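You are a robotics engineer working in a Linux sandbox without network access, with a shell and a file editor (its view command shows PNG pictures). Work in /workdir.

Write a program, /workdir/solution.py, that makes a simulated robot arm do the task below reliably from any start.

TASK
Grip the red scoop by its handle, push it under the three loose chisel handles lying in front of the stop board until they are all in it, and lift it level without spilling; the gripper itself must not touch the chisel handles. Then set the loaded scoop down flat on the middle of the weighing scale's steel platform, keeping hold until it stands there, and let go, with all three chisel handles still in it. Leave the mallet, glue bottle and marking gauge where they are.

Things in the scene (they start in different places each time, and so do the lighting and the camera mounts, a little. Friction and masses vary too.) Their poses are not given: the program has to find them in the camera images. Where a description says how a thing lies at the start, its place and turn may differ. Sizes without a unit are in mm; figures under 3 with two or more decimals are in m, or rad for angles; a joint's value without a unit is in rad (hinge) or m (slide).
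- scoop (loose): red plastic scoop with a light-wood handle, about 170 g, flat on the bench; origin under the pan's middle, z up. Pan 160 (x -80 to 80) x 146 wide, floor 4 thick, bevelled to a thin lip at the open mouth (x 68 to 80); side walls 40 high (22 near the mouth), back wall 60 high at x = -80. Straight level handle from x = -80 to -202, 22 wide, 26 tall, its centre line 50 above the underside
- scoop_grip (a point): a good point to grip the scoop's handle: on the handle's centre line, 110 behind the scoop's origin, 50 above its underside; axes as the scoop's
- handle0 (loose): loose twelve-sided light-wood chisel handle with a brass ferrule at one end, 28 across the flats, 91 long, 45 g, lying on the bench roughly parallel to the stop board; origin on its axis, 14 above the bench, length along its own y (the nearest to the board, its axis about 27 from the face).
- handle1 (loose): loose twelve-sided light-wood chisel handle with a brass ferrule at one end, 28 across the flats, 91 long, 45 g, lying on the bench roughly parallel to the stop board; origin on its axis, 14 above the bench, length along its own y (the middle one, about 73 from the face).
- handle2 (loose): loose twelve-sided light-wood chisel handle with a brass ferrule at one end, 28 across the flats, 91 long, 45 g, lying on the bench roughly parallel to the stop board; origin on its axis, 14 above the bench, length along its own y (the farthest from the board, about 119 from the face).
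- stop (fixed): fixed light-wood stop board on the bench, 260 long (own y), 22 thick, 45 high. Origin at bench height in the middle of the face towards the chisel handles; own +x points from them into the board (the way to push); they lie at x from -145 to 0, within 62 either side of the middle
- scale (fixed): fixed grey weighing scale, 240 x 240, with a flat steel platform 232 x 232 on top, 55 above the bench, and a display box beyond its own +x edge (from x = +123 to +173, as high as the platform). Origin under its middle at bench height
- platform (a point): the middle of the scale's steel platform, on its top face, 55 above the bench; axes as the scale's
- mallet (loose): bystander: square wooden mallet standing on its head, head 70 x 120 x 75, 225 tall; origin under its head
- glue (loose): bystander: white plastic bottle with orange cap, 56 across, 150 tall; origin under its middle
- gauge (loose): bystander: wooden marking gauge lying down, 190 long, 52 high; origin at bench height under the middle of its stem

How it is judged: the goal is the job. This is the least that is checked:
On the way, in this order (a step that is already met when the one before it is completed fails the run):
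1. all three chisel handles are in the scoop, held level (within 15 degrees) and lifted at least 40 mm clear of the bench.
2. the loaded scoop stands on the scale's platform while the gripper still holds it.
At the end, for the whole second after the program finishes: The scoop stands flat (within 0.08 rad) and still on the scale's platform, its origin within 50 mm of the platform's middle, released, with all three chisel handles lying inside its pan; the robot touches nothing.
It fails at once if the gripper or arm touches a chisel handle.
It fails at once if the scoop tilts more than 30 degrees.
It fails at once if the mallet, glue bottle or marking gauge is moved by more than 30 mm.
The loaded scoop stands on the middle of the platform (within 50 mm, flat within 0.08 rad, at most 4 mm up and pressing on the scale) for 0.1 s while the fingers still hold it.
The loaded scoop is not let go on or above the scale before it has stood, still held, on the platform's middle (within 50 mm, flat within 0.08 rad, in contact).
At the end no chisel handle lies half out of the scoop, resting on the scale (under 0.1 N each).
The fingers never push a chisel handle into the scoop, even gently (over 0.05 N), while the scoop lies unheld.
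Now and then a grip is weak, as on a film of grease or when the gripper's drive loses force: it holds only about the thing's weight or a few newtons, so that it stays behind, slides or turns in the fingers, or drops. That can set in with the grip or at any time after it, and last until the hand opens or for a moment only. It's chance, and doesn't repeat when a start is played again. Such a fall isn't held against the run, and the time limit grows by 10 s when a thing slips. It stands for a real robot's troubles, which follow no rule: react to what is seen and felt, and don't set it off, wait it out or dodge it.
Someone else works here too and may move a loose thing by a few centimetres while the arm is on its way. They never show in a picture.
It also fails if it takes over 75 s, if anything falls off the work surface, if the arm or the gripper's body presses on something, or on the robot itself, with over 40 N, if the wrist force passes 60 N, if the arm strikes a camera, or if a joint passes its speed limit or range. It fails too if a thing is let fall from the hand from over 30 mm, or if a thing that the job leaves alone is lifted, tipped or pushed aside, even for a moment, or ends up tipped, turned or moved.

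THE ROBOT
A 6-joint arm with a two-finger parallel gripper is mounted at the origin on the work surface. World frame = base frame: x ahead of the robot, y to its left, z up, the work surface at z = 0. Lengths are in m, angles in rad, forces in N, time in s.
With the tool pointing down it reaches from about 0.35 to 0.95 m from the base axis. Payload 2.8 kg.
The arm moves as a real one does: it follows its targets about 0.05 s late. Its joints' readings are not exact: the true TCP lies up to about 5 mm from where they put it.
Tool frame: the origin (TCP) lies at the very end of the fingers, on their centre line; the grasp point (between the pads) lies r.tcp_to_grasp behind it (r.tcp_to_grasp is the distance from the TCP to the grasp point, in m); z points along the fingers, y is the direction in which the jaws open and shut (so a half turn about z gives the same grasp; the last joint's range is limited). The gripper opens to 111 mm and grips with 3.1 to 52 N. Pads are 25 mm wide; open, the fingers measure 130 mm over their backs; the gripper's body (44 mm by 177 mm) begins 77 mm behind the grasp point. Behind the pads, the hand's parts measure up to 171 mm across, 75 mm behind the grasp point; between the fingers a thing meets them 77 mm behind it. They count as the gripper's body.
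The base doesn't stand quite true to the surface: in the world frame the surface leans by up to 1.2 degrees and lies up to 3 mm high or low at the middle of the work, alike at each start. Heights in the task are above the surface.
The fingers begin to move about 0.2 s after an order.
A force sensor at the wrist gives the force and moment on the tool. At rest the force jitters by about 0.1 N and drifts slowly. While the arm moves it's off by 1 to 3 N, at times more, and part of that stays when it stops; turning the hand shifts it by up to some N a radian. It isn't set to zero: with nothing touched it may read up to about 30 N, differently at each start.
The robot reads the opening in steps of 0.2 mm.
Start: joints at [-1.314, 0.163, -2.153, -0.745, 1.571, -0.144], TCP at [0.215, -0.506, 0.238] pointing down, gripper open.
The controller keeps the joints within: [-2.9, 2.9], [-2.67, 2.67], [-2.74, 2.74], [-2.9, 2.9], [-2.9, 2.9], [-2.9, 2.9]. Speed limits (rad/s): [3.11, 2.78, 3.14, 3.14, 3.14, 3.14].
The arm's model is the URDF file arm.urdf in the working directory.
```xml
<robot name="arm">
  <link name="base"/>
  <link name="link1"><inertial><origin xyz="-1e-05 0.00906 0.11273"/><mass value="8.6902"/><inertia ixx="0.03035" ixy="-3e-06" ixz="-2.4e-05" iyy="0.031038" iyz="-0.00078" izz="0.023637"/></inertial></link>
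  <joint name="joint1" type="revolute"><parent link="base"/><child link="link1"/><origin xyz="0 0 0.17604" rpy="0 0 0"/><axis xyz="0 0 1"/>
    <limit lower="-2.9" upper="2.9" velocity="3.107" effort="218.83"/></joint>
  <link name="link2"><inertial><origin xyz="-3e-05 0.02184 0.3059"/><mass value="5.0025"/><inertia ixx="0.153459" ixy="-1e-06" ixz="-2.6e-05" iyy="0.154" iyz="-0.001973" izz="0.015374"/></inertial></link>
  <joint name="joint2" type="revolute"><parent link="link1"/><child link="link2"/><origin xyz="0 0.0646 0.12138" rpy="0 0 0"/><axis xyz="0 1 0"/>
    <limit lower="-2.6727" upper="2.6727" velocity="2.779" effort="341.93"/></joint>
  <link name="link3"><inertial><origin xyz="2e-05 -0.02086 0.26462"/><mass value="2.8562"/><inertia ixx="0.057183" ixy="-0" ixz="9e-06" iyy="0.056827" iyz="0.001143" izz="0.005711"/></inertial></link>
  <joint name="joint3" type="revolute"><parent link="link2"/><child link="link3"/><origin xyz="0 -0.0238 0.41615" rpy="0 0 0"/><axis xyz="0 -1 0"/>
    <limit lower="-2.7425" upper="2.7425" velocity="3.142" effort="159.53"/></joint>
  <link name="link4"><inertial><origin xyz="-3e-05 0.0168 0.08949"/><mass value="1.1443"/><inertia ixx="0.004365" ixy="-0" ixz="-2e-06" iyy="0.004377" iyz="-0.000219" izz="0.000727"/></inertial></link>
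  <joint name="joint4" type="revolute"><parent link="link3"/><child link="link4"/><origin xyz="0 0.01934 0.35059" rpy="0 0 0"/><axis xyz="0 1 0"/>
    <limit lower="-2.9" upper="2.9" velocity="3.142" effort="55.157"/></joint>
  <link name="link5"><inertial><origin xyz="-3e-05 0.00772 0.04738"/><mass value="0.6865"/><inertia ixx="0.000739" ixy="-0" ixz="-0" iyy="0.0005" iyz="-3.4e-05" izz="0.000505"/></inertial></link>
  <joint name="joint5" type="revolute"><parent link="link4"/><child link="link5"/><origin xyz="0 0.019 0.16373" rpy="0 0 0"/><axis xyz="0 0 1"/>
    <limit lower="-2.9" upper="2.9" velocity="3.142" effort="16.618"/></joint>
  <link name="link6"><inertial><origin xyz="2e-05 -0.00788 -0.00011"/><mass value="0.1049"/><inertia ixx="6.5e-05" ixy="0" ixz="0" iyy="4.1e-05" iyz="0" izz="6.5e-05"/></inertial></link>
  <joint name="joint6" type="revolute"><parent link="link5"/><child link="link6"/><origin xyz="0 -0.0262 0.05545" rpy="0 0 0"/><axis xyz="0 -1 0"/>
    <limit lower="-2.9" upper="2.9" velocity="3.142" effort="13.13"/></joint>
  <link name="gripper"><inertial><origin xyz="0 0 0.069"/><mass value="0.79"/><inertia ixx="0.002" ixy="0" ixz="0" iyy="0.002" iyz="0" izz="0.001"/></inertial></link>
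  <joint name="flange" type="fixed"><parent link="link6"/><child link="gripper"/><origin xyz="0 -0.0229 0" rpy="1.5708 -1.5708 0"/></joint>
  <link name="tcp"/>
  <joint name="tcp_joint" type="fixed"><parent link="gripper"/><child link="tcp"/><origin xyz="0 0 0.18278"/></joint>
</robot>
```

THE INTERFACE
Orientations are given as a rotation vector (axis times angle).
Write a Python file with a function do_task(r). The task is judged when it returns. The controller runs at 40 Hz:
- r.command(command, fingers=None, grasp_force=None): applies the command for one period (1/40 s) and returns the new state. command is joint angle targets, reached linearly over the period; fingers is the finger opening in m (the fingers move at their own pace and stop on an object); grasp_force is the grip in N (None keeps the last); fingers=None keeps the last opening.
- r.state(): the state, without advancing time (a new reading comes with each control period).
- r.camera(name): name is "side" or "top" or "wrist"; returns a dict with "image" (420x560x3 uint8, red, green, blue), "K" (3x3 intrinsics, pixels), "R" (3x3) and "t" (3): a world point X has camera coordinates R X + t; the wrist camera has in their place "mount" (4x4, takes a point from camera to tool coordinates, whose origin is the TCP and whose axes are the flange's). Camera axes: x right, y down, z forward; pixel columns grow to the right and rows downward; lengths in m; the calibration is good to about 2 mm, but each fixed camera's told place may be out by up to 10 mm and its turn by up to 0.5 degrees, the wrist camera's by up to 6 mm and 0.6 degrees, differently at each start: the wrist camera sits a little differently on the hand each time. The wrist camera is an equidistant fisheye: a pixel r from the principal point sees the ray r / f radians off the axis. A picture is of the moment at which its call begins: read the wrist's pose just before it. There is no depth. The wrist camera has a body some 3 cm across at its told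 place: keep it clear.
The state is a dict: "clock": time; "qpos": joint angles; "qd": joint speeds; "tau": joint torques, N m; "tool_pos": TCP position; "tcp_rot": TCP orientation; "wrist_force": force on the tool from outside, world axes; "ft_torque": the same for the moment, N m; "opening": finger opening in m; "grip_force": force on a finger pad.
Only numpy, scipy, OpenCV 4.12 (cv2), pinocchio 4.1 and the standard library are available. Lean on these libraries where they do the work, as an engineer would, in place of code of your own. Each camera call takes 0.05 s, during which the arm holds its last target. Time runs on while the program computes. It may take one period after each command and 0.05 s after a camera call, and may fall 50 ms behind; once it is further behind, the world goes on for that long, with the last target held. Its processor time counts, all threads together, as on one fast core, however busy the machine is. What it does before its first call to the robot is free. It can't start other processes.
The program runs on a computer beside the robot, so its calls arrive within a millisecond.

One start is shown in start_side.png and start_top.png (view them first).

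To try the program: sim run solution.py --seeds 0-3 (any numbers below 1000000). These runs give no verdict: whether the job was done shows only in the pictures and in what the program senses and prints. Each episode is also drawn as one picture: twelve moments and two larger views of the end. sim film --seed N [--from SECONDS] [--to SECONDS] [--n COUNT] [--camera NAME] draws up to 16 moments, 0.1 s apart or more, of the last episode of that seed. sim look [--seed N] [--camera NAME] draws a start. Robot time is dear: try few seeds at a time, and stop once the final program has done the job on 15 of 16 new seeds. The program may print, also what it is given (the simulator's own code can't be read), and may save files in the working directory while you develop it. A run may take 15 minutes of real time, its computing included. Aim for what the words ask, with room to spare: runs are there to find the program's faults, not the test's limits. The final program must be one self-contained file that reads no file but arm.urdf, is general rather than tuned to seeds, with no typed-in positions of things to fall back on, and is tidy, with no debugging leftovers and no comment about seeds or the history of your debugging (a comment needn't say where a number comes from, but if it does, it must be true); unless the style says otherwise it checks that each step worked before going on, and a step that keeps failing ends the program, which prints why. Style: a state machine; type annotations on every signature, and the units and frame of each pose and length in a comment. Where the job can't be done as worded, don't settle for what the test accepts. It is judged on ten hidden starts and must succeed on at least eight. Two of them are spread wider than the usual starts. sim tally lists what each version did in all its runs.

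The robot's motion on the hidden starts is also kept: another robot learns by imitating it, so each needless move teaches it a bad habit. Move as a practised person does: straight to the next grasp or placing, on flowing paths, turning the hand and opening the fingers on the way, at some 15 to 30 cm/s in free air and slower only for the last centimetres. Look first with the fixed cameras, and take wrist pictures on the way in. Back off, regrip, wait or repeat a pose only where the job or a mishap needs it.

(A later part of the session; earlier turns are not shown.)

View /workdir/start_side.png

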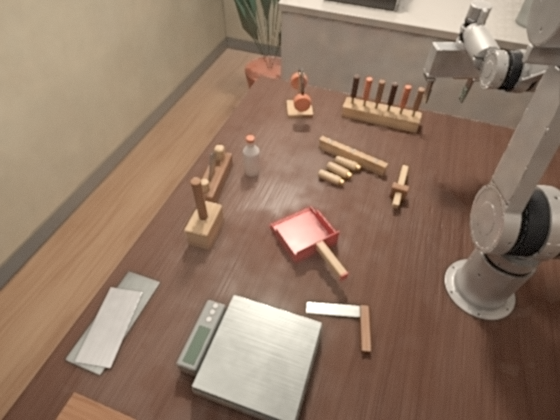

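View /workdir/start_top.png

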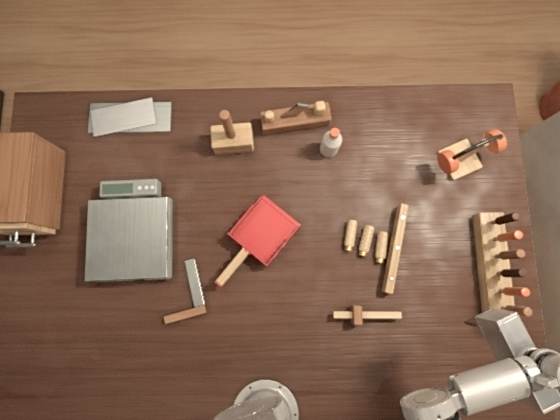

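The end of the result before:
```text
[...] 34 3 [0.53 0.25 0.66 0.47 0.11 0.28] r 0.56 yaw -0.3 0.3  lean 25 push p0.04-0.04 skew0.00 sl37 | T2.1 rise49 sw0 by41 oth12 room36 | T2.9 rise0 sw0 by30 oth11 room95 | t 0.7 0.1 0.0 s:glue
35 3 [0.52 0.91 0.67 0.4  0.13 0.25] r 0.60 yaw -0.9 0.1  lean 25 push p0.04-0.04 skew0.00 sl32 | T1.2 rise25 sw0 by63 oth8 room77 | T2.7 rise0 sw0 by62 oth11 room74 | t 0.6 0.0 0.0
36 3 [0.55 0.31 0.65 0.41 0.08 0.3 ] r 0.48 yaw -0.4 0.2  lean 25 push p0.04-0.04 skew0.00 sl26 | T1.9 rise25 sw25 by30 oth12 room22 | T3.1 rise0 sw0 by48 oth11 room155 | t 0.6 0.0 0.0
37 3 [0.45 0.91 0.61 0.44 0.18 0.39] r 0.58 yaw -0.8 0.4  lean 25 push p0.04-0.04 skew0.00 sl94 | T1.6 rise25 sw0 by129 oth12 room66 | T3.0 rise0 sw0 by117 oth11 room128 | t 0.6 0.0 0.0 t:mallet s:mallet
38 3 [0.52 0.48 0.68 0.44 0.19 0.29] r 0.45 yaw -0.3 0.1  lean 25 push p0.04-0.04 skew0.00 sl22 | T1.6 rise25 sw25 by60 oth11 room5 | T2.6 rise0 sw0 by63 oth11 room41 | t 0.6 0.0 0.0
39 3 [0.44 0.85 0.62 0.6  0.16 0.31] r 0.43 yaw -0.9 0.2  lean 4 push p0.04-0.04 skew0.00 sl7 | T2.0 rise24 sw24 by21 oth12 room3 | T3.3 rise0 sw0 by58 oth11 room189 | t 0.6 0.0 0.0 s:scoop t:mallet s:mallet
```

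```bash
cd /workdir; wc -l src/*; cat src/a_head.py src/b_vision.py
```

```bash
cd /workdir; cat src/c_robot.py
```

```bash
cd /workdir; cat src/d_task.py
```

```bash
cd /workdir; cat dev/t3.py dev/x_log.py dev/ed.py dev/show.py; sim tally
```

```text
   79 src/a_head.py
  556 src/b_vision.py
  317 src/c_robot.py
  576 src/d_task.py
 1528 total
"""Scoop up three chisel handles against a stop board and stand the loaded scoop on a scale.

Units: m, rad, N, s. A `Pose` is a 4x4 matrix that takes points from a thing's own frame to the frame
named beside it (the world unless said otherwise). The bench frame is the world frame tipped and raised
so that its plane z = 0 is the bench top. Each thing's own frame is the one in the task's description.
"""
from __future__ import annotations

import os
from collections import Counter
from dataclasses import dataclass
from enum import Enum, auto
from functools import cached_property
from itertools import product
from typing import Any, Callable, Iterable, Sequence

import cv2
import numpy as np
import pinocchio as pin
from scipy.interpolate import CubicHermiteSpline
from scipy.ndimage import gaussian_filter1d
from scipy.spatial.transform import Rotation

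cv2.setNumThreads(1)

Array = np.ndarray
Pose = np.ndarray
Rect = tuple[float, float, float, float]  # x from, x to, y from, y to; m, in a thing's own frame


# ---------------------------------------------------------------- geometry

def pose(position: Sequence[float] = (0, 0, 0), rotvec: Sequence[float] = (0, 0, 0)) -> Pose:
    """Pose from a position (m) and a rotation vector (rad), both in the parent frame."""
    matrix = np.eye(4)
    matrix[:3, :3] = pin.exp3(np.asarray(rotvec, float))
    matrix[:3, 3] = position
    return matrix


def planar(x: float, y: float, yaw: float) -> Pose:
    """Pose of a thing lying on its parent frame's plane z = 0 (m, m, rad)."""
    return pose((x, y, 0), (0, 0, yaw))


def flatten(matrix: Pose) -> Array:
    """x, y (m) and yaw (rad) of a pose, in its parent frame."""
    return np.array([matrix[0, 3], matrix[1, 3], np.arctan2(matrix[1, 0], matrix[0, 0])])


def apply(matrix: Pose, points: Array | Sequence[float]) -> Array:
    """Points (m) taken from a pose's own frame to its parent frame."""
    return np.asarray(points) @ matrix[:3, :3].T + matrix[:3, 3]


def wrap(angle: float) -> float:
    """The same angle within half a turn of zero (rad)."""
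    return (angle + np.pi) % (2 * np.pi) - np.pi


def box(x0: float, x1: float, y0: float, y1: float, z0: float, z1: float) -> Array:
    """Corners of a box (m, in the frame of the limits)."""
    return np.array([(x, y, z) for x in (x0, x1) for y in (y0, y1) for z in (z0, z1)])


def rod(radius: float, half_length: float) -> Array:
    """Corners of a twelve-sided rod along y, as high above z = 0 as a chisel handle's axis (m)."""
    turns = (np.arange(12) + 0.5) * np.pi / 6
    return np.array([(radius * np.cos(a), y, CHISEL_RADIUS + radius * np.sin(a))
                     for a in turns for y in (-half_length, half_length)])


def post(radius: float, z0: float, z1: float) -> Array:
    """Corners of an upright twelve-sided post about the z axis (m)."""
    return np.array([(radius * np.cos(a), radius * np.sin(a), z) for a in np.arange(12) * np.pi / 6 for z in (z0, z1)])


inv = np.linalg.inv

# ---------------------------------------------------------------- the things (m, each in its own frame)

LIP_X = 0.080
PAN_HALF_WIDTH = 0.073
HANDLE_END_X = -0.202
GRIP_POINT = (-0.110, 0.0, 0.050)
CHISEL_RADIUS = 0.014
CHISEL_HALF_LENGTH = 0.0455
CHISEL_AREA = 0.00245  # m^2, seen from above
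BOARD_HALF_LENGTH = 0.130
BOARD_HEIGHT = 0.045
PLATFORM_HEIGHT = 0.055
CHISELS = ("handle0", "handle1", "handle2")
WORK_MIDDLE = (0.55, 0.0, 0.0)  # m, world: the point about which the bench's lean is expressed
WORK_AREA: Rect = (0.1, 1.0, -0.72, 0.72)  # m, bench frame: what the arm can reach


@dataclass(frozen=True)
class Part:
    """A convex piece of a thing, and the colour map in which it stands out (None: it only hides things)."""
    corners: Array  # m, the thing's frame
    colour: str | None


CHISEL_PARTS = [Part(rod(0.0145, 0.032), "wood"),
                Part(box(-0.007, 0.007, -CHISEL_HALF_LENGTH, CHISEL_HALF_LENGTH, 0.005, 0.023), "wood")]
SHAPES: dict[str, list[Part]] = {
    "scoop": [
        Part(np.vstack([box(-0.078, 0.068, -0.073, 0.073, 0, 0.004), box(0.08, 0.08, -0.073, 0.073, 0, 0.0005)]), "red"),
        Part(box(-0.08, -0.077, -0.073, 0.073, 0, 0.060), "red"),
        Part(box(-0.078, 0.035, 0.070, 0.073, 0.004, 0.040), "red"),
        Part(box(-0.078, 0.035, -0.073, -0.070, 0.004, 0.040), "red"),
        Part(box(0.035, 0.071, 0.069, 0.074, 0, 0.022), None),
        Part(box(0.035, 0.071, -0.074, -0.069, 0, 0.022), None),
        Part(box(-0.088, -0.08, -0.017, 0.017, 0.034, 0.064), None),
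        Part(box(-0.196, -0.08, -0.011, 0.011, 0.037, 0.063), "wood"),
    ],
    "stop": [Part(box(0, 0.022, -BOARD_HALF_LENGTH, BOARD_HALF_LENGTH, 0, BOARD_HEIGHT), "wood")],
    "scale": [Part(box(-0.12, 0.12, -0.12, 0.12, 0, 0.048), "grey"),
              Part(box(-0.116, 0.116, -0.116, 0.116, 0.048, PLATFORM_HEIGHT), "grey"),
              Part(box(0.118, 0.178, -0.10, 0.10, 0, PLATFORM_HEIGHT), None)],
    "mallet": [Part(box(-0.035, 0.035, -0.06, 0.06, 0, 0.075), "wood"), Part(post(0.017, 0.075, 0.225), None)],
    "glue": [Part(post(0.0285, 0, 0.10), "white"), Part(np.vstack([post(0.028, 0.10, 0.10), post(0.015, 0.13, 0.15)]), None)],
    "gauge": [Part(box(-0.095, 0.095, -0.01, 0.01, 0.016, 0.036), "wood")],
    **{name: CHISEL_PARTS for name in CHISELS},
}


# ---------------------------------------------------------------- pictures

@dataclass(frozen=True)
class Colour:
    """How to tell a material from the bench: a mix of red, green and blue, divided by the brightness plus a floor."""
    mix: tuple[float, float, float]
    floor: float
    faint: float  # excess over the bench's value at which the material begins to show
    clear: float  # and at which it is certain


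COLOURS = {
    "wood": Colour((-5.0, 15.0, -10.0), 60, 0.14, 0.45),  # yellowness, which glare on the bench hardly changes
    "red": Colour((1.25, -3.75, 2.5), 20, 0.2, 0.5),
    "grey": Colour((-4.0, 0.0, 4.0), 30, 0.45, 0.95),
    "white": Colour((-4.0, 0.0, 4.0), 30, 0.08, 0.45),
    "orange": Colour((8.0, -4.0, -4.0), 255, 0.08, 0.4),
    "green": Colour((-8.0, 10.0, -2.0), 60, 0.8, 3.2),
}


class Picture:
    """One camera picture, with the hand's pose at that moment."""

    def __init__(self, name: str, shot: dict[str, Array], tool: Pose, robot_parts: list[Array]) -> None:
        self.name = name
        self.tool = tool  # world
        self.robot_parts = robot_parts  # corners of convex pieces of the robot; m, world
        self.intrinsics = shot["K"]
        if name == "wrist":
            self.told = tool @ shot["mount"]  # camera to world, as told
        else:
            self.told = inv(np.block([[shot["R"], shot["t"][:, None]], [np.zeros(3), 1.0]]))
        self.image = shot["image"]

    @cached_property
    def _layers(self) -> Array:
        """Red, green, blue and brightness, all equally sharp: the camera blurs colour more than brightness."""
        colours = self.image.astype(np.float32)
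        brightness = cv2.cvtColor(colours, cv2.COLOR_RGB2GRAY)
        soft = cv2.GaussianBlur(brightness, (0, 0), 1.5)
        if self.name == "wrist":
            return cv2.merge([colours, soft])
        # Things are small in the fixed pictures, so restore the colour's detail by a local regression on brightness.
        soft_mean = cv2.blur(soft, (5, 5))
        variance = cv2.blur(soft * soft, (5, 5)) - soft_mean * soft_mean + 20
        layers = []
        for channel in cv2.split(colours):
            tint = channel - brightness
            gain = (cv2.blur(soft * tint, (5, 5)) - soft_mean * cv2.blur(tint, (5, 5))) / variance
            layers.append(channel + cv2.blur(gain, (5, 5)) * (brightness - soft))
        return cv2.merge([*layers, brightness])

    def project(self, points: Array) -> Array:
        """Pixels of points given in the camera's frame (m)."""
        if self.name == "wrist":
            off_axis = np.maximum(np.hypot(points[..., 0], points[..., 1]), 1e-9)
            scale = np.arctan2(off_axis, points[..., 2]) / off_axis
        else:
            scale = 1 / points[..., 2]
        return points[..., :2] * (scale * self.intrinsics[0, 0])[..., None] + self.intrinsics[:2, 2]

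    def sample(self, colour: str, pixels: Array) -> tuple[Array, Array]:
        """A colour's mix, and what to divide it by to discount the light, at a grid of pixels; NaN outside the picture."""
        values = cv2.remap(self._layers, pixels.astype(np.float32), None, cv2.INTER_LINEAR,
                           borderMode=cv2.BORDER_CONSTANT, borderValue=(np.nan,) * 4)
        return values[..., :3] @ np.float32(COLOURS[colour].mix), values[..., 3] + COLOURS[colour].floor


def outline(corners: Array) -> Array:
    """Those corners of a convex piece (m, camera frame) that lie on its silhouette, in order round it."""
    rays = (corners[:, :2] / np.maximum(corners[:, 2:], 0.01)).astype(np.float32)
    return corners[cv2.convexHull(rays, returnPoints=False)[:, 0]]


def covered(points: Array, ring: Array, margin: float) -> Array:
    """Which points lie within `margin` (rad) of the silhouette `ring` or inside it (m, camera frame)."""
    rays = ring[:, :2] / np.maximum(ring[:, 2:], 0.01)
    sides = np.roll(rays, -1, axis=0) - rays
    outward = np.column_stack([sides[:, 1], -sides[:, 0]]) / (np.linalg.norm(sides, axis=1)[:, None] + 1e-12)
    seen = points[:, :2] / np.maximum(points[:, 2:], 0.01)
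    return (outward @ seen.T - (rays * outward).sum(1)[:, None]).max(0) < margin


def edge_points(parts: list[Part], to_camera: Pose, hiders: list[Array], focal: float) -> tuple[Array, Array, Array]:
    """Points on a thing's visible silhouette, the silhouette's direction there (m, the thing's frame), their colours."""
    rings = [outline(apply(to_camera, part.corners)) for part in parts]
    points, directions, owners = [], [], []
    for index, ring in enumerate(rings):
        if parts[index].colour is None:
            continue
        for start, end in zip(ring, np.roll(ring, -1, axis=0)):
            length = focal * np.linalg.norm(start[:2] / start[2] - end[:2] / end[2])  # pixels
            count = min(int(max(length / 4, np.sqrt(2 * length))), 14)
            if count and np.linalg.norm(end - start) > 0.01:
                points.append(start + np.outer((np.arange(count) + 0.5) / count, end - start))
                directions += [(end - start) / np.linalg.norm(end - start)] * count
                owners += [index] * count
    points, directions, owners = np.vstack(points), np.array(directions), np.array(owners)
    ahead = points + 0.001 * directions
    step = ahead[:, :2] / ahead[:, 2:] - points[:, :2] / points[:, 2:]
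    step /= np.linalg.norm(step, axis=1)[:, None]
    beside = points + np.column_stack([step[:, 1], -step[:, 0], np.zeros(len(step))]) * points[:, 2:] * 1.5 / focal
    keep = points[:, 2] > 0.05
    for index, ring in enumerate(rings):
        keep &= (owners == index) | ~covered(beside, ring, 0.0)
    for ring in hiders:
        keep &= ~covered(points, ring, 2.5 / focal)
    colours = np.array([part.colour for part in parts])[owners[keep]]
    return apply(inv(to_camera), points[keep]), directions[keep] @ to_camera[:3, :3], colours


CLOSE_REACH = 4  # pixels


def find_edges(picture: Picture, pixels: Array, normals: Array, colours: Array, reach: int) -> tuple[Array, Array]:
    """How far out along each normal the colour ends (pixels, NaN if nowhere), and which were in the picture."""
    steps = np.arange(-reach - 2, reach + 3)
    lines = pixels[:, None] + steps[:, None] * normals[:, None]
    profiles = np.zeros(lines.shape[:2], np.float32)
    for colour in set(colours):
        mix, light = picture.sample(colour, lines[colours == colour])
        if reach <= CLOSE_REACH:  # dividing point by point would shift the edge towards its darker side
            profiles[colours == colour] = mix / light[:, [reach + 2]]
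        else:  # but over a long line it keeps shadows from passing for edges
            profiles[colours == colour] = np.minimum(mix / light, 0.6 if colour == "red" else np.inf)
    in_view = np.isfinite(profiles[:, reach - 1:reach + 6]).all(1)
    fall = np.nan_to_num(-gaussian_filter1d(profiles, 1.2, axis=1, order=1, mode="nearest", radius=3))
    best = np.argmax((fall / (1 + 0.5 * (steps / reach) ** 2))[:, 1:-1], axis=1) + 1
    before, peak, after = (fall[np.arange(len(best)), best + k] for k in (-1, 0, 1))
    offsets = steps[best] + 0.5 * (after - before) / np.maximum(2 * peak - before - after, 1e-6)
    return np.where((peak > 0.05) & (peak >= before) & (peak >= after), offsets, np.nan), in_view


# ---------------------------------------------------------------- what the robot believes

class Belief:
    """Kalman filter over the things' poses, the bench's lean and the cameras' mounting errors.

    A thing on the bench is (x, y, yaw) in the bench frame. A camera's error is a shift (m) and a turn (rad)
    in its own frame. "held" is the scoop's shift and turn, about its grip point, from the intended hold.
    """

    SPREADS = {
        "top": [0.006] * 3 + [0.005] * 3,
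        "side": [0.006] * 3 + [0.005] * 3,
        "wrist": [0.003] * 3 + [0.006] * 3,
        "shake": [0.0008] * 3 + [0.002] * 3,  # the wrist camera's error in one picture alone
        "bench": [0.003, 0.012, 0.012],  # height (m), turns about x and y (rad)
        "held": [0.008, 0.0003, 0.008, 0.003, 0.05, 0.003],  # the jaws fix y, roll and yaw
        **{name: [0.03, 0.03, 0.2] for name in SHAPES},
    }
    EDGE_NOISE = 1.5  # pixels; generous, since neighbouring edge points err together

    def __init__(self) -> None:
        self.intended_hold = np.eye(4)  # scoop to tool
        ends = np.cumsum([len(spread) for spread in self.SPREADS.values()])
        self.slots = {name: np.arange(end - len(spread), end) for (name, spread), end in zip(self.SPREADS.items(), ends)}
        self.mean = np.zeros(ends[-1])
        self.covariance = np.diag(np.concatenate(list(self.SPREADS.values())) ** 2)
        self.placed: set[str] = set()
        self.holding = False
        self.scoop_support = 0.0  # m above the bench: what the scoop stands on when it is not held

    def __getitem__(self, name: str) -> Array:
        return self.mean[self.slots[name]]

    def forget(self, name: str, value: Array | float = 0.0, spread: Sequence[float] | None = None) -> None:
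        """Start afresh on one entry, from a rough value."""
        slot = self.slots[name]
        self.mean[slot] = value
        self.covariance[slot, :] = self.covariance[:, slot] = 0
        self.covariance[slot, slot] = np.square(self.SPREADS[name] if spread is None else spread)
        if name in SHAPES:
            self.placed.add(name)

    def loosen(self, name: str, spread: Sequence[float]) -> None:
        """Allow for an entry having changed by about so much since it was last seen."""
        self.covariance[self.slots[name], self.slots[name]] += np.square(spread)
< truncated lines 312-388 >
...      jacobian = np.hstack([by_shift, np.cross(seen[found], by_shift)]) @ sensitivity
            step = np.zeros(len(prior))
            for tolerance in (reach, reach / 2, max(reach / 5, 1.0)):
                weights = (1 + ((offsets[found] - jacobian @ step) / tolerance) ** 2) ** -2 / self.EDGE_NOISE ** 2
                posterior = information + jacobian.T @ (jacobian * weights[:, None])
                step = np.linalg.solve(posterior, jacobian.T @ (weights * offsets[found]) + information @ (prior - self.mean))
            self.mean += step
        else:
            if (np.abs(offsets[in_view]) < 1.5).sum() >= max(needed * in_view.sum(), 8):
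                self.covariance = inv(posterior)
                return True
        self.mean = prior
        return False


# ---------------------------------------------------------------- searching the bench

class Plan:
    """A grid over a level plane, onto which pictures are laid so that things can be searched for by shape."""

    def __init__(self, belief: Belief, area: Rect, cell: float, frame: Pose | None = None) -> None:
        self.belief = belief
        self.cell = cell  # m
        self.frame = belief.bench() if frame is None else frame  # the grid's frame to world
        self.x, self.y = np.meshgrid(np.arange(area[0], area[1], cell), np.arange(area[2], area[3], cell))

    def _points(self, picture: Picture, height: float) -> Array:
        """The grid's points at a height (m, grid frame), in the camera's frame."""
        to_camera = inv(self.belief.camera(picture)) @ self.frame
        return apply(to_camera, np.dstack([self.x, self.y, np.full_like(self.x, height)]))

    def lay(self, picture: Picture, colour: str, height: float) -> tuple[Array, Array]:
        """A colour's mix and the light (see Picture.sample) on the plane at a height (m, grid frame)."""
        return picture.sample(colour, picture.project(self._points(picture, height)))

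    def mask(self, picture: Picture, colour: str, height: float, widest: float | None = None) -> Array:
        """From 0 to 1, how clearly each cell at a height (m, grid frame) has the colour rather than the bench's.

        With `widest` (m), only narrower patches count, each against its own surroundings.
        """
        values = np.divide(*self.lay(picture, colour, height))
        excess = np.nan_to_num(values - np.nanmedian(values[::3, ::3]))
        if widest is not None:
            excess = cv2.morphologyEx(np.maximum(excess, 0), cv2.MORPH_TOPHAT, np.ones((int(widest / self.cell) | 1,) * 2, np.uint8))
        return np.clip((excess - COLOURS[colour].faint) / (COLOURS[colour].clear - COLOURS[colour].faint), 0, 1)

    def hidden(self, picture: Picture, height: float, names: Iterable[str]) -> Array:
        """Which cells at a height (m, grid frame) are out of the picture, or behind the robot or the named things."""
        points = self._points(picture, height)
        flat = points.reshape(-1, 3)
        hidden = np.any([covered(flat, ring, 0.003) for ring in self.belief.hiders(picture, names)], axis=0)
        return hidden.reshape(self.x.shape) | np.isnan(self.lay(picture, "wood", height)[0]) | (points[..., 2] < 0.02)

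    def within(self, where: Array, rect: Rect) -> Array:
        """Which cells lie in a rectangle of a thing at `where` (x, y, yaw in the grid's frame)."""
        return inside(self.x - where[0], self.y - where[1], where[2], rect)

    def share(self, mask: Array, where: Array, rect: Rect) -> float:
        """A mask's mean over a rectangle of a thing at `where` (x, y, yaw in the grid's frame)."""
        cells = self.within(where, rect)
        return float(mask[cells].sum() / max(cells.sum(), 1))

    def search(self, mask: Array, pattern: Sequence[tuple[Rect, float]], yaws: Array) -> tuple[Array, float]:
        """The place (x, y, yaw in the grid's frame) with the highest weighted sum of the mask's means over rectangles."""
        rows, columns = mask.shape
        size = int(np.hypot(rows, columns)) + 1
        spans = [(np.round(np.array(rect) / self.cell + 0.5).astype(int), weight) for rect, weight in pattern]
        pad = max(np.abs(span).max() for span, _ in spans)
        best, best_score = np.zeros(3), -np.inf
        for yaw in yaws:
            turn = np.array([[np.cos(yaw), -np.sin(yaw)], [np.sin(yaw), np.cos(yaw)]])
            to_grid = np.column_stack([turn, np.array([columns, rows]) / 2 - turn @ np.full(2, size / 2 + pad)])
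            turned = cv2.warpAffine(mask, to_grid, (size + 2 * pad,) * 2, flags=cv2.INTER_LINEAR | cv2.WARP_INVERSE_MAP,
                                    borderMode=cv2.BORDER_REPLICATE)
            sums = cv2.integral(turned, sdepth=cv2.CV_32F)
            scores = np.zeros((size, size), np.float32)
            for (x0, x1, y0, y1), weight in spans:
                strip = sums[pad + y1:pad + y1 + size] - sums[pad + y0:pad + y0 + size]
                scores += (strip[:, pad + x1:pad + x1 + size] - strip[:, pad + x0:pad + x0 + size]) * float(
                    weight / ((x1 - x0) * (y1 - y0)))
            _, score, _, (column, row) = cv2.minMaxLoc(scores)
            if score > best_score:
                offset = to_grid @ (column + pad, row + pad, 1) * self.cell
                best, best_score = np.array([self.x[0, 0] + offset[0], self.y[0, 0] + offset[1], yaw]), score
        return best, best_score


def inside(x: Array, y: Array, yaw: float, rect: Rect) -> Array:
    """Which points (m, from a thing's origin, parent axes) lie in a rectangle of the thing turned by `yaw`."""
    along, across = x * np.cos(yaw) + y * np.sin(yaw), y * np.cos(yaw) - x * np.sin(yaw)
    return (along >= rect[0]) & (along <= rect[1]) & (across >= rect[2]) & (across <= rect[3])


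def grown(rect: Rect, margin: float) -> Rect:
    """A rectangle with a margin (m) all round."""
    return rect[0] - margin, rect[1] + margin, rect[2] - margin, rect[3] + margin


def solid(rect: Rect, margin: float, weight: float = 1.0) -> list[tuple[Rect, float]]:
    """Pattern that scores the mean in a rectangle less `weight` times the mean in a band (m) round it."""
    x0, x1, y0, y1 = rect
    band = [(x0 - margin, x0, y0, y1), (x1, x1 + margin, y0, y1), (x0, x1, y0 - margin, y0), (x0, x1, y1, y1 + margin)]
    lengths = np.array([y1 - y0, y1 - y0, x1 - x0, x1 - x0])
    return [(rect, 1.0), *zip(band, -weight * lengths / lengths.sum())]


def turns(span: float, step: float) -> Array:
    """Yaws (rad) over a span, both given in degrees."""
    return np.radians(np.arange(-span / 2, span / 2, step))


def quarter_turns(where: Array) -> list[Array]:
    """A place (x, y, yaw) facing each of four ways."""
    return [where + (0, 0, quarter * np.pi / 2) for quarter in (-1, 0, 1, 2)]


FOOTPRINTS: dict[str, Rect] = {
    "pan": (-LIP_X, LIP_X, -PAN_HALF_WIDTH, PAN_HALF_WIDTH),
    "grip": (HANDLE_END_X, -LIP_X, -0.011, 0.011),
    "chisel": (-CHISEL_RADIUS, CHISEL_RADIUS, -CHISEL_HALF_LENGTH, CHISEL_HALF_LENGTH),
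    "stop": (0.0, 0.022, -BOARD_HALF_LENGTH, BOARD_HALF_LENGTH),
    "heap": (-0.145, 0.0, -0.062, 0.062),
    "scale": (-0.12, 0.12, -0.12, 0.12),
    "display": (0.123, 0.173, -0.09, 0.09),
    "mallet": (-0.035, 0.035, -0.06, 0.06),
    "glue": (-0.028, 0.028, -0.028, 0.028),
    "gauge": (-0.095, 0.095, -0.011, 0.011),
    "fence": (-0.05, 0.05, -0.03, 0.03),
}


class Failure(Exception):
    """A step did not work and cannot be made to."""


def require(what: str, found: tuple[Array, float], least: float) -> Array:
    """The place from a search, provided that its score is convincing."""
    if found[1] < least:
        raise Failure(f"cannot find the {what} (match {found[1]:.2f})")
    return found[0]


def search_scoop(belief: Belief, picture: Picture, area: Rect) -> tuple[Array, float]:
    """Rough place of the scoop (bench frame): a red pan, then the side on which its handle is."""
    plan = Plan(belief, area, 0.008, belief.bench() @ pose((0, 0, belief.scoop_support)))
    pan, score = plan.search(plan.mask(picture, "red", 0.025), solid((-0.078, 0.078, -0.078, 0.078), 0.025), turns(90, 6))
    wood = plan.mask(picture, "wood", GRIP_POINT[2])

    def handle_shows(where: Array) -> float:
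        """Wood right up to the pan and all along the middle line, but not beside it."""
        along = [plan.share(wood, where, (x - 0.03, x, -0.012, 0.012)) for x in (-0.09, -0.12, -0.15)]
        beside = [plan.share(wood, where, (-0.2, -0.1, y - 0.01, y + 0.01)) for y in (-0.035, 0.035)]
        return along[0] + np.mean(along) + min(along) - sum(beside)

    return max(quarter_turns(pan), key=handle_shows), score


def search_stop(belief: Belief, top: Picture) -> Array:
    """Rough place of the stop board (bench frame): a long narrow bar with wood heaped on one side of its middle."""
    plan = Plan(belief, WORK_AREA, 0.006)
    wood = plan.mask(top, "wood", 0.03)
    bar = (-0.013, 0.013, -BOARD_HALF_LENGTH, BOARD_HALF_LENGTH)
    flanks = [((x - 0.012, x + 0.012, y - 0.033, y + 0.033), -0.5) for x in (-0.035, 0.035) for y in (-0.1, 0.1)]
    pattern = [*solid(bar, 0.03, 0.3), *flanks, ((-0.15, 0.15, -0.04, 0.04), 0.6)]
    for _ in range(5):
        middle = require("stop board", plan.search(wood, pattern, turns(180, 5)), 0.4)
        for yaw in (0, np.pi):
            face = flatten(planar(*middle) @ planar(0, 0, yaw) @ planar(-0.009, 0, 0))
            heap, behind, *beside = (plan.share(wood, face, rect) for rect in (
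                (-0.14, -0.05, -0.04, 0.04), (0.045, 0.07, -0.13, 0.13), (-0.14, -0.02, 0.085, 0.12), (-0.14, -0.02, -0.12, -0.085)))
            if heap > 0.25 + behind + min(beside):
                return face
        wood[plan.within(middle, grown(bar, 0.03))] = 0
    raise Failure("cannot find a stop board with chisel handles in front of it")


def search_scale(belief: Belief, top: Picture, side: Picture) -> Array:
    """Rough place of the scale (bench frame): a grey square in both pictures, with the display beside it."""
    plan = Plan(belief, WORK_AREA, 0.01)
    grey = 0.6 * plan.mask(top, "grey", PLATFORM_HEIGHT) + 0.4 * plan.mask(side, "grey", PLATFORM_HEIGHT)
    square = require("scale", plan.search(grey, solid(FOOTPRINTS["scale"], 0.03), turns(90, 5)), 0.3)
    green = np.minimum(*[cv2.dilate(plan.mask(picture, "green", PLATFORM_HEIGHT), np.ones((3, 3), np.uint8)) for picture in (top, side)])
    near_edge = (0.09, 0.19, -0.09, 0.09)
    facing = max(quarter_turns(square), key=lambda where: plan.share(green ** 3, where, near_edge))
    shoulders = [((0.128, 0.17, y - 0.012, y + 0.012), -0.15) for y in (-0.11, 0.11)]
    pattern = [*solid(FOOTPRINTS["scale"], 0.03), (FOOTPRINTS["display"], 0.35), *shoulders, ((0.18, 0.21, -0.09, 0.09), -0.1)]
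    return plan.search(grey, pattern, facing[2] + turns(15, 2.5))[0]


def search_chisels(belief: Belief, pictures: Sequence[Picture], area: Rect, count: int,
                   before: Picture | None = None) -> list[Array]:
    """Rough places (bench frame) of up to `count` chisel handles lying on the bench in `area` (stop board's frame).

    Each picture fills in what those before it cannot see. Wood that already showed in the picture `before`,
    other than in the heap at the board, belongs to other things.
    """
    plan = Plan(belief, area, 0.004, belief.thing("stop", pictures[0].tool))
    wood, unseen = np.zeros(plan.x.shape, np.float32), np.ones(plan.x.shape, bool)
    for picture in pictures:
        seen = unseen & ~plan.hidden(picture, CHISEL_RADIUS, sorted(belief.placed - set(CHISELS)))
        mask = plan.mask(picture, "wood", CHISEL_RADIUS) * seen
        lit = np.nan_to_num(plan.lay(picture, "wood", CHISEL_RADIUS)[1] - COLOURS["wood"].floor) * mask
        wood += np.clip(2 * lit / (cv2.dilate(lit, np.ones((7, 7), np.uint8)) + 1) - 0.7, 0, 1) * mask  # dark gaps drop out
        unseen &= ~seen
    if before is not None:
        others = cv2.dilate(plan.mask(before, "wood", CHISEL_RADIUS), np.ones((3, 3), np.uint8))
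        wood *= 1 - others * ~plan.within(np.zeros(3), grown(FOOTPRINTS["heap"], 0.01))
    places = []
    for _ in range(count):
        where, score = plan.search(wood, solid(grown(FOOTPRINTS["chisel"], -0.002), 0.008, 0.6), turns(96, 6))
        if score < 0.4:
            break
        wood[plan.within(where, grown(FOOTPRINTS["chisel"], 0.002))] = 0
        places.append(flatten(planar(*belief["stop"]) @ planar(*where)))
    return places


def measure_load(belief: Belief, wrist: Picture) -> tuple[int, float]:
    """How many chisel handles show in the pan, and how far forward they reach (m, scoop frame)."""
    scoop = belief.thing("scoop", wrist.tool)
    plan = Plan(belief, (-0.076, 0.067, -0.068, 0.069), 0.002, scoop)
    height = 0.004 + CHISEL_RADIUS
    wood = np.nan_to_num(np.divide(*plan.lay(wrist, "wood", height)), nan=-1.0) > 0.1
    eye = (inv(scoop) @ belief.camera(wrist))[:3, 3]
    foreshortening = np.cos(np.arctan2(plan.x - eye[0], eye[2] - height))
    shown = (wood * foreshortening).sum() * plan.cell ** 2 / CHISEL_AREA
    print("{%.2f}" % shown, end=" ")
    count = int(shown + 0.7)  # the back wall hides up to half of the hindmost one
    return count, float(plan.x[0][wood.sum(0) * plan.cell > 0.02].max(initial=-LIP_X))


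def search_bystanders(belief: Belief, top: Picture, side: Picture) -> dict[str, tuple[Array, float]]:
    """Rough places (bench frame) of the mallet, the glue bottle and the marking gauge, each with its score."""
    plan = Plan(belief, WORK_AREA, 0.007)
    free = ~(plan.within(belief["stop"], grown(FOOTPRINTS["stop"], 0.012)) | plan.within(belief["stop"], FOOTPRINTS["heap"])
             | plan.within(belief["scale"], (-0.13, 0.18, -0.13, 0.13))
             | plan.within(belief["scoop"], grown(FOOTPRINTS["grip"], 0.015)))

    def both(colour: str, height: float, widest: float | None = None) -> Array:
        """Only what really is at that height (m) falls on the same cells in both pictures."""
        return np.minimum(plan.mask(top, colour, height, widest), plan.mask(side, colour, height, widest)) * free

    shaft = cv2.dilate(np.maximum(both("orange", 0.21, 0.06), both("wood", 0.21, 0.06)), np.ones((19, 19), np.uint8))
    head = (both("wood", 0.03) + both("wood", 0.07)) / 2 * (0.5 + 0.5 * shaft)
    mallet = plan.search(head, solid(FOOTPRINTS["mallet"], 0.025, 1.3), turns(180, 10))
    cap = cv2.dilate(both("orange", 0.142, 0.06), np.ones((7, 7), np.uint8))
    body = np.mean([both("white", height, 0.08) for height in (0.03, 0.06, 0.09)], axis=0)
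    bottle = body * (0.2 + 0.8 * cap) * ~plan.within(mallet[0], grown(FOOTPRINTS["mallet"], 0.015))
    glue = plan.search(bottle, [(grown(FOOTPRINTS["glue"], -0.004), 1.0)], np.zeros(1))
    stem = (plan.mask(top, "wood", 0.03, 0.05) * free + both("wood", 0.03, 0.06)) / 2
    gauge = plan.search(stem, solid(FOOTPRINTS["gauge"], 0.025, 2.0), turns(180, 7.5))
    return {"mallet": mallet, "glue": glue, "gauge": gauge}
```

```text
# ---------------------------------------------------------------- the arm

PERIOD = 0.025  # s
GRAVITY = np.array([0.0, 0.0, -9.81])  # m/s^2, world
FLANGE = np.array([0.0, 0.0, -0.18278])  # m, tool frame: the point about which the wrist's moment is read
HAND_CENTRE = FLANGE + (0, 0, 0.069)  # m, tool frame
HAND_MASS = 1.0  # kg: the gripper, and an allowance for its camera
JOINT_LAG = 0.045  # s by which the joints follow their targets
JOINT_DEADBAND = np.array([3.6, 4.0, 3.6, 4.0, 1.5, 1.2]) * 1e-3  # rad of lead that a joint needs to overcome its friction
X, Y, Z, YAW, PITCH, ROLL = range(6)  # the entries of a "stance": see Arm


def change(**entries: float) -> Array:
    """A change of stance, from its named entries (m, rad)."""
    return np.array([entries.get(name, 0.0) for name in ("x", "y", "z", "yaw", "pitch", "roll")])


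@dataclass(frozen=True)
class Stroke:
    """One smooth change of stance. Strokes overlap and add up, which makes the hand's path flow."""
    path: Array  # the whole change of stance, or evenly spaced changes along the way to it, one to a row
    start: float  # s
    duration: float  # s
    ramp: float = np.inf  # s spent speeding up, and again slowing down; at most half the duration

    def at(self, time: float | Array) -> Array:
        """The change made by a time (s), or by each of several."""
        share = np.clip((np.asarray(time) - self.start) / self.duration, 0, 1)
        ramp = min(self.ramp / self.duration, 0.5)
        near = np.minimum(share, 1 - share)
        ramped = np.minimum(near, ramp)
        made = (ramped / 2 - ramp / (2 * np.pi) * np.sin(np.pi * ramped / ramp) + near - ramped) / (1 - ramp)
        made = np.where(share < 0.5, made, 1 - made)
        if self.path.ndim == 1:
            return np.multiply.outer(made, self.path)
        return np.stack([np.interp(made, np.linspace(0, 1, len(entry)), entry) for entry in self.path.T], axis=-1)

    @property
    def end(self) -> float:
        return self.start + self.duration


def travel_time(length: float, speed: float, ramp: float) -> float:
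    """Seconds for a stroke over a length (m or rad) at a top speed (per s), with ramps of `ramp` (s) if it is long."""
    cruise = abs(length) / speed
    return max(cruise + ramp if cruise > ramp else 2 * np.sqrt(cruise * ramp), 0.2)


def path_length(stances: Array) -> float:
    """Length (m) of the grasp point's path through a row of stances."""
    return float(np.linalg.norm(np.diff(stances[:, :3], axis=0), axis=1).sum())


class Arm:
    """Streams overlapping strokes to the robot, and reads its senses.

    The hand is steered by its stance: x, y, z of the grasp point (m, world), then the yaw, pitch (mouth down
    is positive) and roll (rad, world) that the scoop has when it is held as intended.
    """

    def __init__(self, robot: Any) -> None:
        self.robot = robot
        urdf = os.path.join(os.path.dirname(os.path.abspath(__file__)), "arm.urdf")
        self.model = pin.buildModelFromUrdf(urdf if os.path.exists(urdf) else "arm.urdf")
        self.data = self.model.createData()
        self.tcp = self.model.getFrameId("tcp")
        self.state = robot.state()
        self.joints = np.array(self.state["qpos"])  # rad, as last wanted
        self.expected = self.joints.copy()  # rad, where the joints should have got to
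        self.directions = np.zeros(6)  # from -1 to 1, the way each joint last turned
        self.trim = np.zeros(6)  # rad, added to the targets to remove what error remains
        self.strokes: list[Stroke] = []
        self.time = 0.0  # s along the strokes; it stands still while a picture is taken
        self.opening: float | None = None  # m, as ordered
        self.grip_force: float | None = None  # N, as ordered
        self.velocities = np.zeros((2, 3))  # m/s, world: of the hand's centre and the pan's
        self.moment = 0.0  # N m about the jaws' axis, mouth down positive, less the hand's own; not zeroed
        self.moment_per_kg = 1.0  # N m that 1 kg in the middle of the pan adds at this instant
        self.lean_hand(0.0)

    def lean_hand(self, lean: float) -> None:
        """Choose by how much (rad) the hand leans back from the pan. Only while at rest and empty-handed."""
        upright = pose(rotvec=(np.pi, 0, 0)) @ pose((0, 0, self.robot.tcp_to_grasp))
        self.tool_to_stance = pose(rotvec=(0, -lean, 0)) @ upright
        self.intended_hold = inv(self.tool_to_stance) @ pose(np.negative(GRIP_POINT))  # scoop to tool
        self.base = self.stance_of(self.tool, 0.0)  # the stance to which the strokes add

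    @property
    def tool(self) -> Pose:
        """Tool to world, as measured."""
        return pose(self.state["tool_pos"], self.state["tcp_rot"])

    @property
    def force(self) -> Array:
        """Force on the hand (N, world); not zeroed."""
        return np.array(self.state["wrist_force"])

    @property
    def stance(self) -> Array:
        """The stance being commanded."""
        return self.base + sum(stroke.at(self.time) for stroke in self.strokes)

    @property
    def goal(self) -> Array:
        """The stance at which the strokes will end."""
        return self.base + sum(stroke.at(stroke.end) for stroke in self.strokes)

    @property
    def time_left(self) -> float:
        """Seconds until the last stroke ends."""
        return max((stroke.end - self.time for stroke in self.strokes), default=0.0)

    def stance_of(self, tool: Pose, near_yaw: float) -> Array:
        """The stance of a tool pose (world), with its yaw within half a turn of `near_yaw` (rad)."""
        frame = tool @ inv(self.tool_to_stance)
        roll, pitch, yaw = pin.rpy.matrixToRpy(frame[:3, :3])
        return np.r_[frame[:3, 3], near_yaw + wrap(yaw - near_yaw), pitch, roll]

    def tool_of(self, stance: Array) -> Pose:
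        """The tool pose (world) of a stance."""
        frame = pose(stance[:3])
        frame[:3, :3] = pin.rpy.rpyToMatrix(stance[ROLL], stance[PITCH], stance[YAW])
        return frame @ self.tool_to_stance

    def add(self, path: Array, duration: float, delay: float = 0.0, ramp: float = np.inf) -> None:
        """Start a stroke after a delay (s), on top of those under way."""
        self.strokes.append(Stroke(path, self.time + delay, duration, ramp))

    def brake(self, duration: float) -> None:
        """Drop all strokes and slow to a stop within a duration (s)."""
        now = self.stance
        velocity = (self.base + sum(stroke.at(self.time + PERIOD) for stroke in self.strokes) - now) / PERIOD
        self.base = now - velocity * duration / 2
        self.strokes = [Stroke(velocity * duration, self.time - duration, 2 * duration)]

    def stop_at_contact(self) -> None:
        """Drop all strokes and stay where the hand is, which is a little behind where it was commanded."""
        self.base, self.strokes = self.stance_of(self.tool, self.stance[YAW]), []
        self.joints, self.expected = np.array(self.state["qpos"]), np.array(self.state["qpos"])

    def solve(self, stance: Array, joints: Array) -> Array:
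        """Joint angles (rad) for a stance, starting from those given; NaN if it is out of reach."""
        target = self.tool_of(stance)
        for _ in range(25):
            jacobian = pin.computeFrameJacobian(self.model, self.data, joints, self.tcp, pin.LOCAL_WORLD_ALIGNED)
            now = pin.updateFramePlacement(self.model, self.data, self.tcp)
            error = np.r_[target[:3, 3] - now.translation, pin.log3(target[:3, :3] @ now.rotation.T)]
            if np.abs(error).max() < 1e-5:
                return joints
            step = jacobian.T @ np.linalg.solve(jacobian @ jacobian.T + 1e-5 * np.eye(6), error)
            joints = joints + step / max(1.0, np.abs(step).max() / 0.3)
        return np.full(6, np.nan)

    def room(self, stances: Array) -> float:
        """Least room (m; 0.3 m to the rad) that the joints and the low-slung fourth hub have along a row of stances."""
        joints, least = self.joints, np.inf
        for stance in stances:
            joints = self.solve(stance, joints)
            if np.isnan(joints).any():
                return -np.inf
            hub = self.data.oMi[4].translation
            limit = 0.3 * (self.model.upperPositionLimit - np.abs(joints) - 0.08).min()
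            least = min(least, limit, hub[2] - 0.12, np.hypot(*hub[:2]) - 0.145)
        return least

    def tick(self) -> None:
        """Command one control period."""
        self.time += PERIOD
        self.base = self.base + sum(stroke.at(stroke.end) for stroke in self.strokes if stroke.end <= self.time + 1e-9)
        self.strokes = [stroke for stroke in self.strokes if stroke.end > self.time + 1e-9]
        joints = self.solve(self.stance, self.joints)
        if not (np.abs(joints) < self.model.upperPositionLimit - 0.02).all():
            raise Failure("the hand's path leaves the arm's reach")
        step = joints - self.joints
        step /= max(1.0, np.max(np.abs(step) / (0.7 * PERIOD * self.model.velocityLimit)))
        self.directions = np.clip(self.directions + step / 0.0008, -1, 1)
        before = self.state["clock"]
        self.state = self.robot.command(self.joints + step + JOINT_DEADBAND * self.directions + self.trim, self.opening, self.grip_force)
        elapsed = self.state["clock"] - before
        for target, span in ((self.joints, max(elapsed - PERIOD, 0.0)), (self.joints + 0.55 * step, PERIOD)):
            self.expected = target + (self.expected - target) * np.exp(-span / JOINT_LAG)
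        self.joints = self.joints + step
        self.trim = np.clip(self.trim + 0.2 * (self.expected - self.state["qpos"]), -2 * JOINT_DEADBAND, 2 * JOINT_DEADBAND)
        self._weigh(elapsed)

    def _weigh(self, elapsed: float) -> None:
        """Take the hand's own weight and inertia out of the wrist's moment, `elapsed` (s) after the last reading."""
        axes = self.tool[:3, :3]
        jacobian = pin.computeFrameJacobian(self.model, self.data, np.array(self.state["qpos"]), self.tcp, pin.LOCAL_WORLD_ALIGNED)
        linear, angular = np.split(jacobian @ self.state["qd"], 2)
        centres = np.array([HAND_CENTRE, self.intended_hold[:3, 3]])
        velocities = linear + np.cross(angular, centres @ axes.T)
        felt = GRAVITY - (velocities - self.velocities) / max(elapsed, PERIOD)
        self.velocities = velocities
        hand, pan = np.cross((centres - FLANGE) @ axes.T, felt) @ -axes[:, 1]
        self.moment = self.state["ft_torque"] @ -axes[:, 1] - HAND_MASS * hand
        self.moment_per_kg = max(pan, 0.8)

    def look(self, camera: str) -> Picture:
        """Take a picture, noting where the hand is and what the robot may hide."""
        state = self.robot.state()
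        shot = self.robot.camera(camera)
        tool, gap = pose(state["tool_pos"], state["tcp_rot"]), state["opening"] / 2
        hand = [box(-0.024, 0.024, -0.09, 0.09, -0.15, -0.085)]
        hand += [np.vstack([box(-0.014, 0.014, side * gap, side * (gap + 0.012), 0.001, 0.001),
                            box(-0.02, 0.02, side * gap, side * (gap + 0.035), -0.088, -0.088)]) for side in (-1, 1)]
        parts = [apply(tool, corners) for corners in hand]
        if camera != "wrist":
            parts.append(apply(tool, box(-0.04, 0.1, -0.04, 0.04, -0.24, -0.14)))
            pin.forwardKinematics(self.model, self.data, np.array(state["qpos"]))
            hubs = [self.data.oMi[index].translation + box(*[-size, size] * 3)
                    for index, size in enumerate((0.08, 0.08, 0.09, 0.085, 0.07, 0.045, 0.045))]
            parts += [np.vstack(pair) for pair in zip(hubs, hubs[1:])]
        return Picture(camera, shot, tool, parts)


# ---------------------------------------------------------------- paths for the held scoop

@dataclass(frozen=True)
class Obstacle:
    """An upright box on the bench."""
    where: Array  # x, y (m), yaw (rad), bench frame
    rect: Rect
    height: float  # m
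    margin: float  # m, the gap wanted
    rounding: float = 0.0  # m added all round the rectangle


def lattice(corners: Array, spacing: float) -> Array:
    """Points about `spacing` (m) apart, filling the box with the given corners."""
    lines = [np.linspace(low, high, int(np.ceil((high - low) / spacing)) + 1) for low, high in zip(corners.min(0), corners.max(0))]
    return np.stack(np.meshgrid(*lines), axis=-1).reshape(-1, 3)


def distance(first: Array, second: Array) -> Array:
    """Signed distance (m) from a corner, given how far beyond each of its two sides a point lies."""
    farther = np.maximum(first, second)
    return np.where(np.minimum(first, second) > 0, np.sqrt(first * first + second * second), farther)


class Planner:
    """Finds the plainest way for the hand and the scoop past the things on the bench."""

    def __init__(self, arm: Arm, bench: Pose, obstacles: Sequence[Obstacle]) -> None:
        self.arm = arm
        self.obstacles = obstacles
        self.margins = np.array([obstacle.margin for obstacle in obstacles])  # m
        self.world_to_bench = inv(bench)
        scoop = np.vstack([lattice(box(*FOOTPRINTS["pan"], 0, 0), 0.024), lattice(box(*FOOTPRINTS["grip"], 0.037, 0.037), 0.03)])
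        hand = np.vstack([lattice(box(-0.022, 0.022, -0.089, 0.089, -0.088, -0.088), 0.023),
                          lattice(box(-0.022, 0.022, -0.089, 0.089, -0.17, -0.125), 0.046),
                          box(-0.018, 0.018, -0.05, 0.05, -0.075, -0.075),
                          lattice(box(-0.045, 0.045, -0.045, 0.045, -0.25, -0.19), 0.046),
                          box(0.06, 0.095, -0.026, 0.008, -0.18, -0.145)])
        self.points = np.vstack([scoop - GRIP_POINT, apply(arm.tool_to_stance, hand)])  # m, stance frame

    def gaps(self, stances: Array) -> Array:
        """The gap (m) at each stance (rows) to each obstacle (columns)."""
        axes = Rotation.from_euler("ZYX", stances[:, YAW:]).as_matrix()
        points = apply(self.world_to_bench, self.points @ axes.transpose(0, 2, 1) + stances[:, None, :3])
        east, north, up = np.moveaxis(points, -1, 0).astype(np.float32, order="C")
        columns = []
        for obstacle in self.obstacles:
            x, y, yaw = obstacle.where.astype(np.float32)
            x0, x1, y0, y1 = obstacle.rect
            along = (east - x) * np.cos(yaw) + (north - y) * np.sin(yaw)
            across = (north - y) * np.cos(yaw) - (east - x) * np.sin(yaw)
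            level = distance(np.maximum(x0 - along, along - x1), np.maximum(y0 - across, across - y1)) - obstacle.rounding
            columns.append(distance(level, up - obstacle.height).min(1))
        return np.column_stack(columns)

    def route(self, start: Array, goal: Array, rises: Sequence[float], speed: float, ramp: float,
              turn_spans: Sequence[tuple[float, float]]) -> list[Stroke]:
        """Strokes (from time 0) that rise, cross at up to `speed` (m/s) while turning, and come down at the goal stance.

        The choices are, in order of preference: how far (m) to rise above the higher end, during which share of
        the crossing to turn, and how far to swing out of the straight line.
        """
        ends = np.array([start, goal])
        end_gaps = self.gaps(ends)
        swings = [np.zeros(2)] + [size * np.array([np.cos(a), np.sin(a)]) for size in (0.025, 0.05, 0.08, 0.12) for a in turns(360, 45)]
        choices = sorted(product(rises, enumerate(turn_spans), swings),
                         key=lambda choice: 1.5 * choice[0] + 0.01 * choice[1][0] + np.linalg.norm(choice[2]))
        best, best_slack, best_gaps = [], -np.inf, end_gaps
        for rise, (_, span), swing in choices:
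            strokes = self._strokes(goal - start, max(goal[Z] - start[Z], 0) + rise, swing, span, speed, ramp)
            times = np.linspace(0, max(stroke.end for stroke in strokes), 36)
            stances = start + sum(stroke.at(times) for stroke in strokes)
            gaps = self.gaps(stances)
            # Near an end that is itself tight, the full margin cannot be asked for.
            away = np.linalg.norm((stances - ends[:, None])[..., [X, Y, YAW]] * (1, 1, 0.15), axis=2)
            wanted = np.minimum((end_gaps[:, None] - 0.003 + 0.15 * away[..., None]).min(0), self.margins)
            slack = (gaps - wanted).min()
            if slack > best_slack:
                slack = min(slack, self.arm.room(stances[::3]) + 0.015)
            if slack >= 0:
                return strokes
            if slack > best_slack:
                best, best_slack, best_gaps = strokes, slack, gaps
        if (best_gaps.min(0) < np.minimum(end_gaps.min(0) - 0.004, 0.002)).any():
            raise Failure("there is no clear way for the scoop")
        return best

    @staticmethod
    def _strokes(delta: Array, rise: float, swing: Array, span: tuple[float, float], speed: float, ramp: float) -> list[Stroke]:
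        """Rise (m), crossing with a sideways swing (m, world), turn within `span` of the crossing, and descent."""
        shares = np.linspace(0, 1, 41)[:, None]
        crossing = shares * delta * [1, 1, 0, 0, 1, 1] + 4 * shares * (1 - shares) * change(x=swing[0], y=swing[1])
        across = max(travel_time(path_length(crossing), speed, ramp), travel_time(delta[YAW], 1.3, 0.4) / (span[1] - span[0]))
        up, down = (travel_time(height, 0.15, 0.35) for height in (rise, rise - delta[Z]))
        start = 0.4 * up if rise > 0.003 else 0.0
        lean = delta[Z] if rise < 0.003 else 0.0
        return [Stroke(change(z=rise), 0.0, up),
                Stroke(crossing + shares * change(z=lean), start, across, ramp),
                Stroke(change(yaw=delta[YAW]), start + span[0] * across, (span[1] - span[0]) * across, 0.6),
                Stroke(change(z=delta[Z] - rise - lean), max(start + across - 0.6 * down, up), down)]
```

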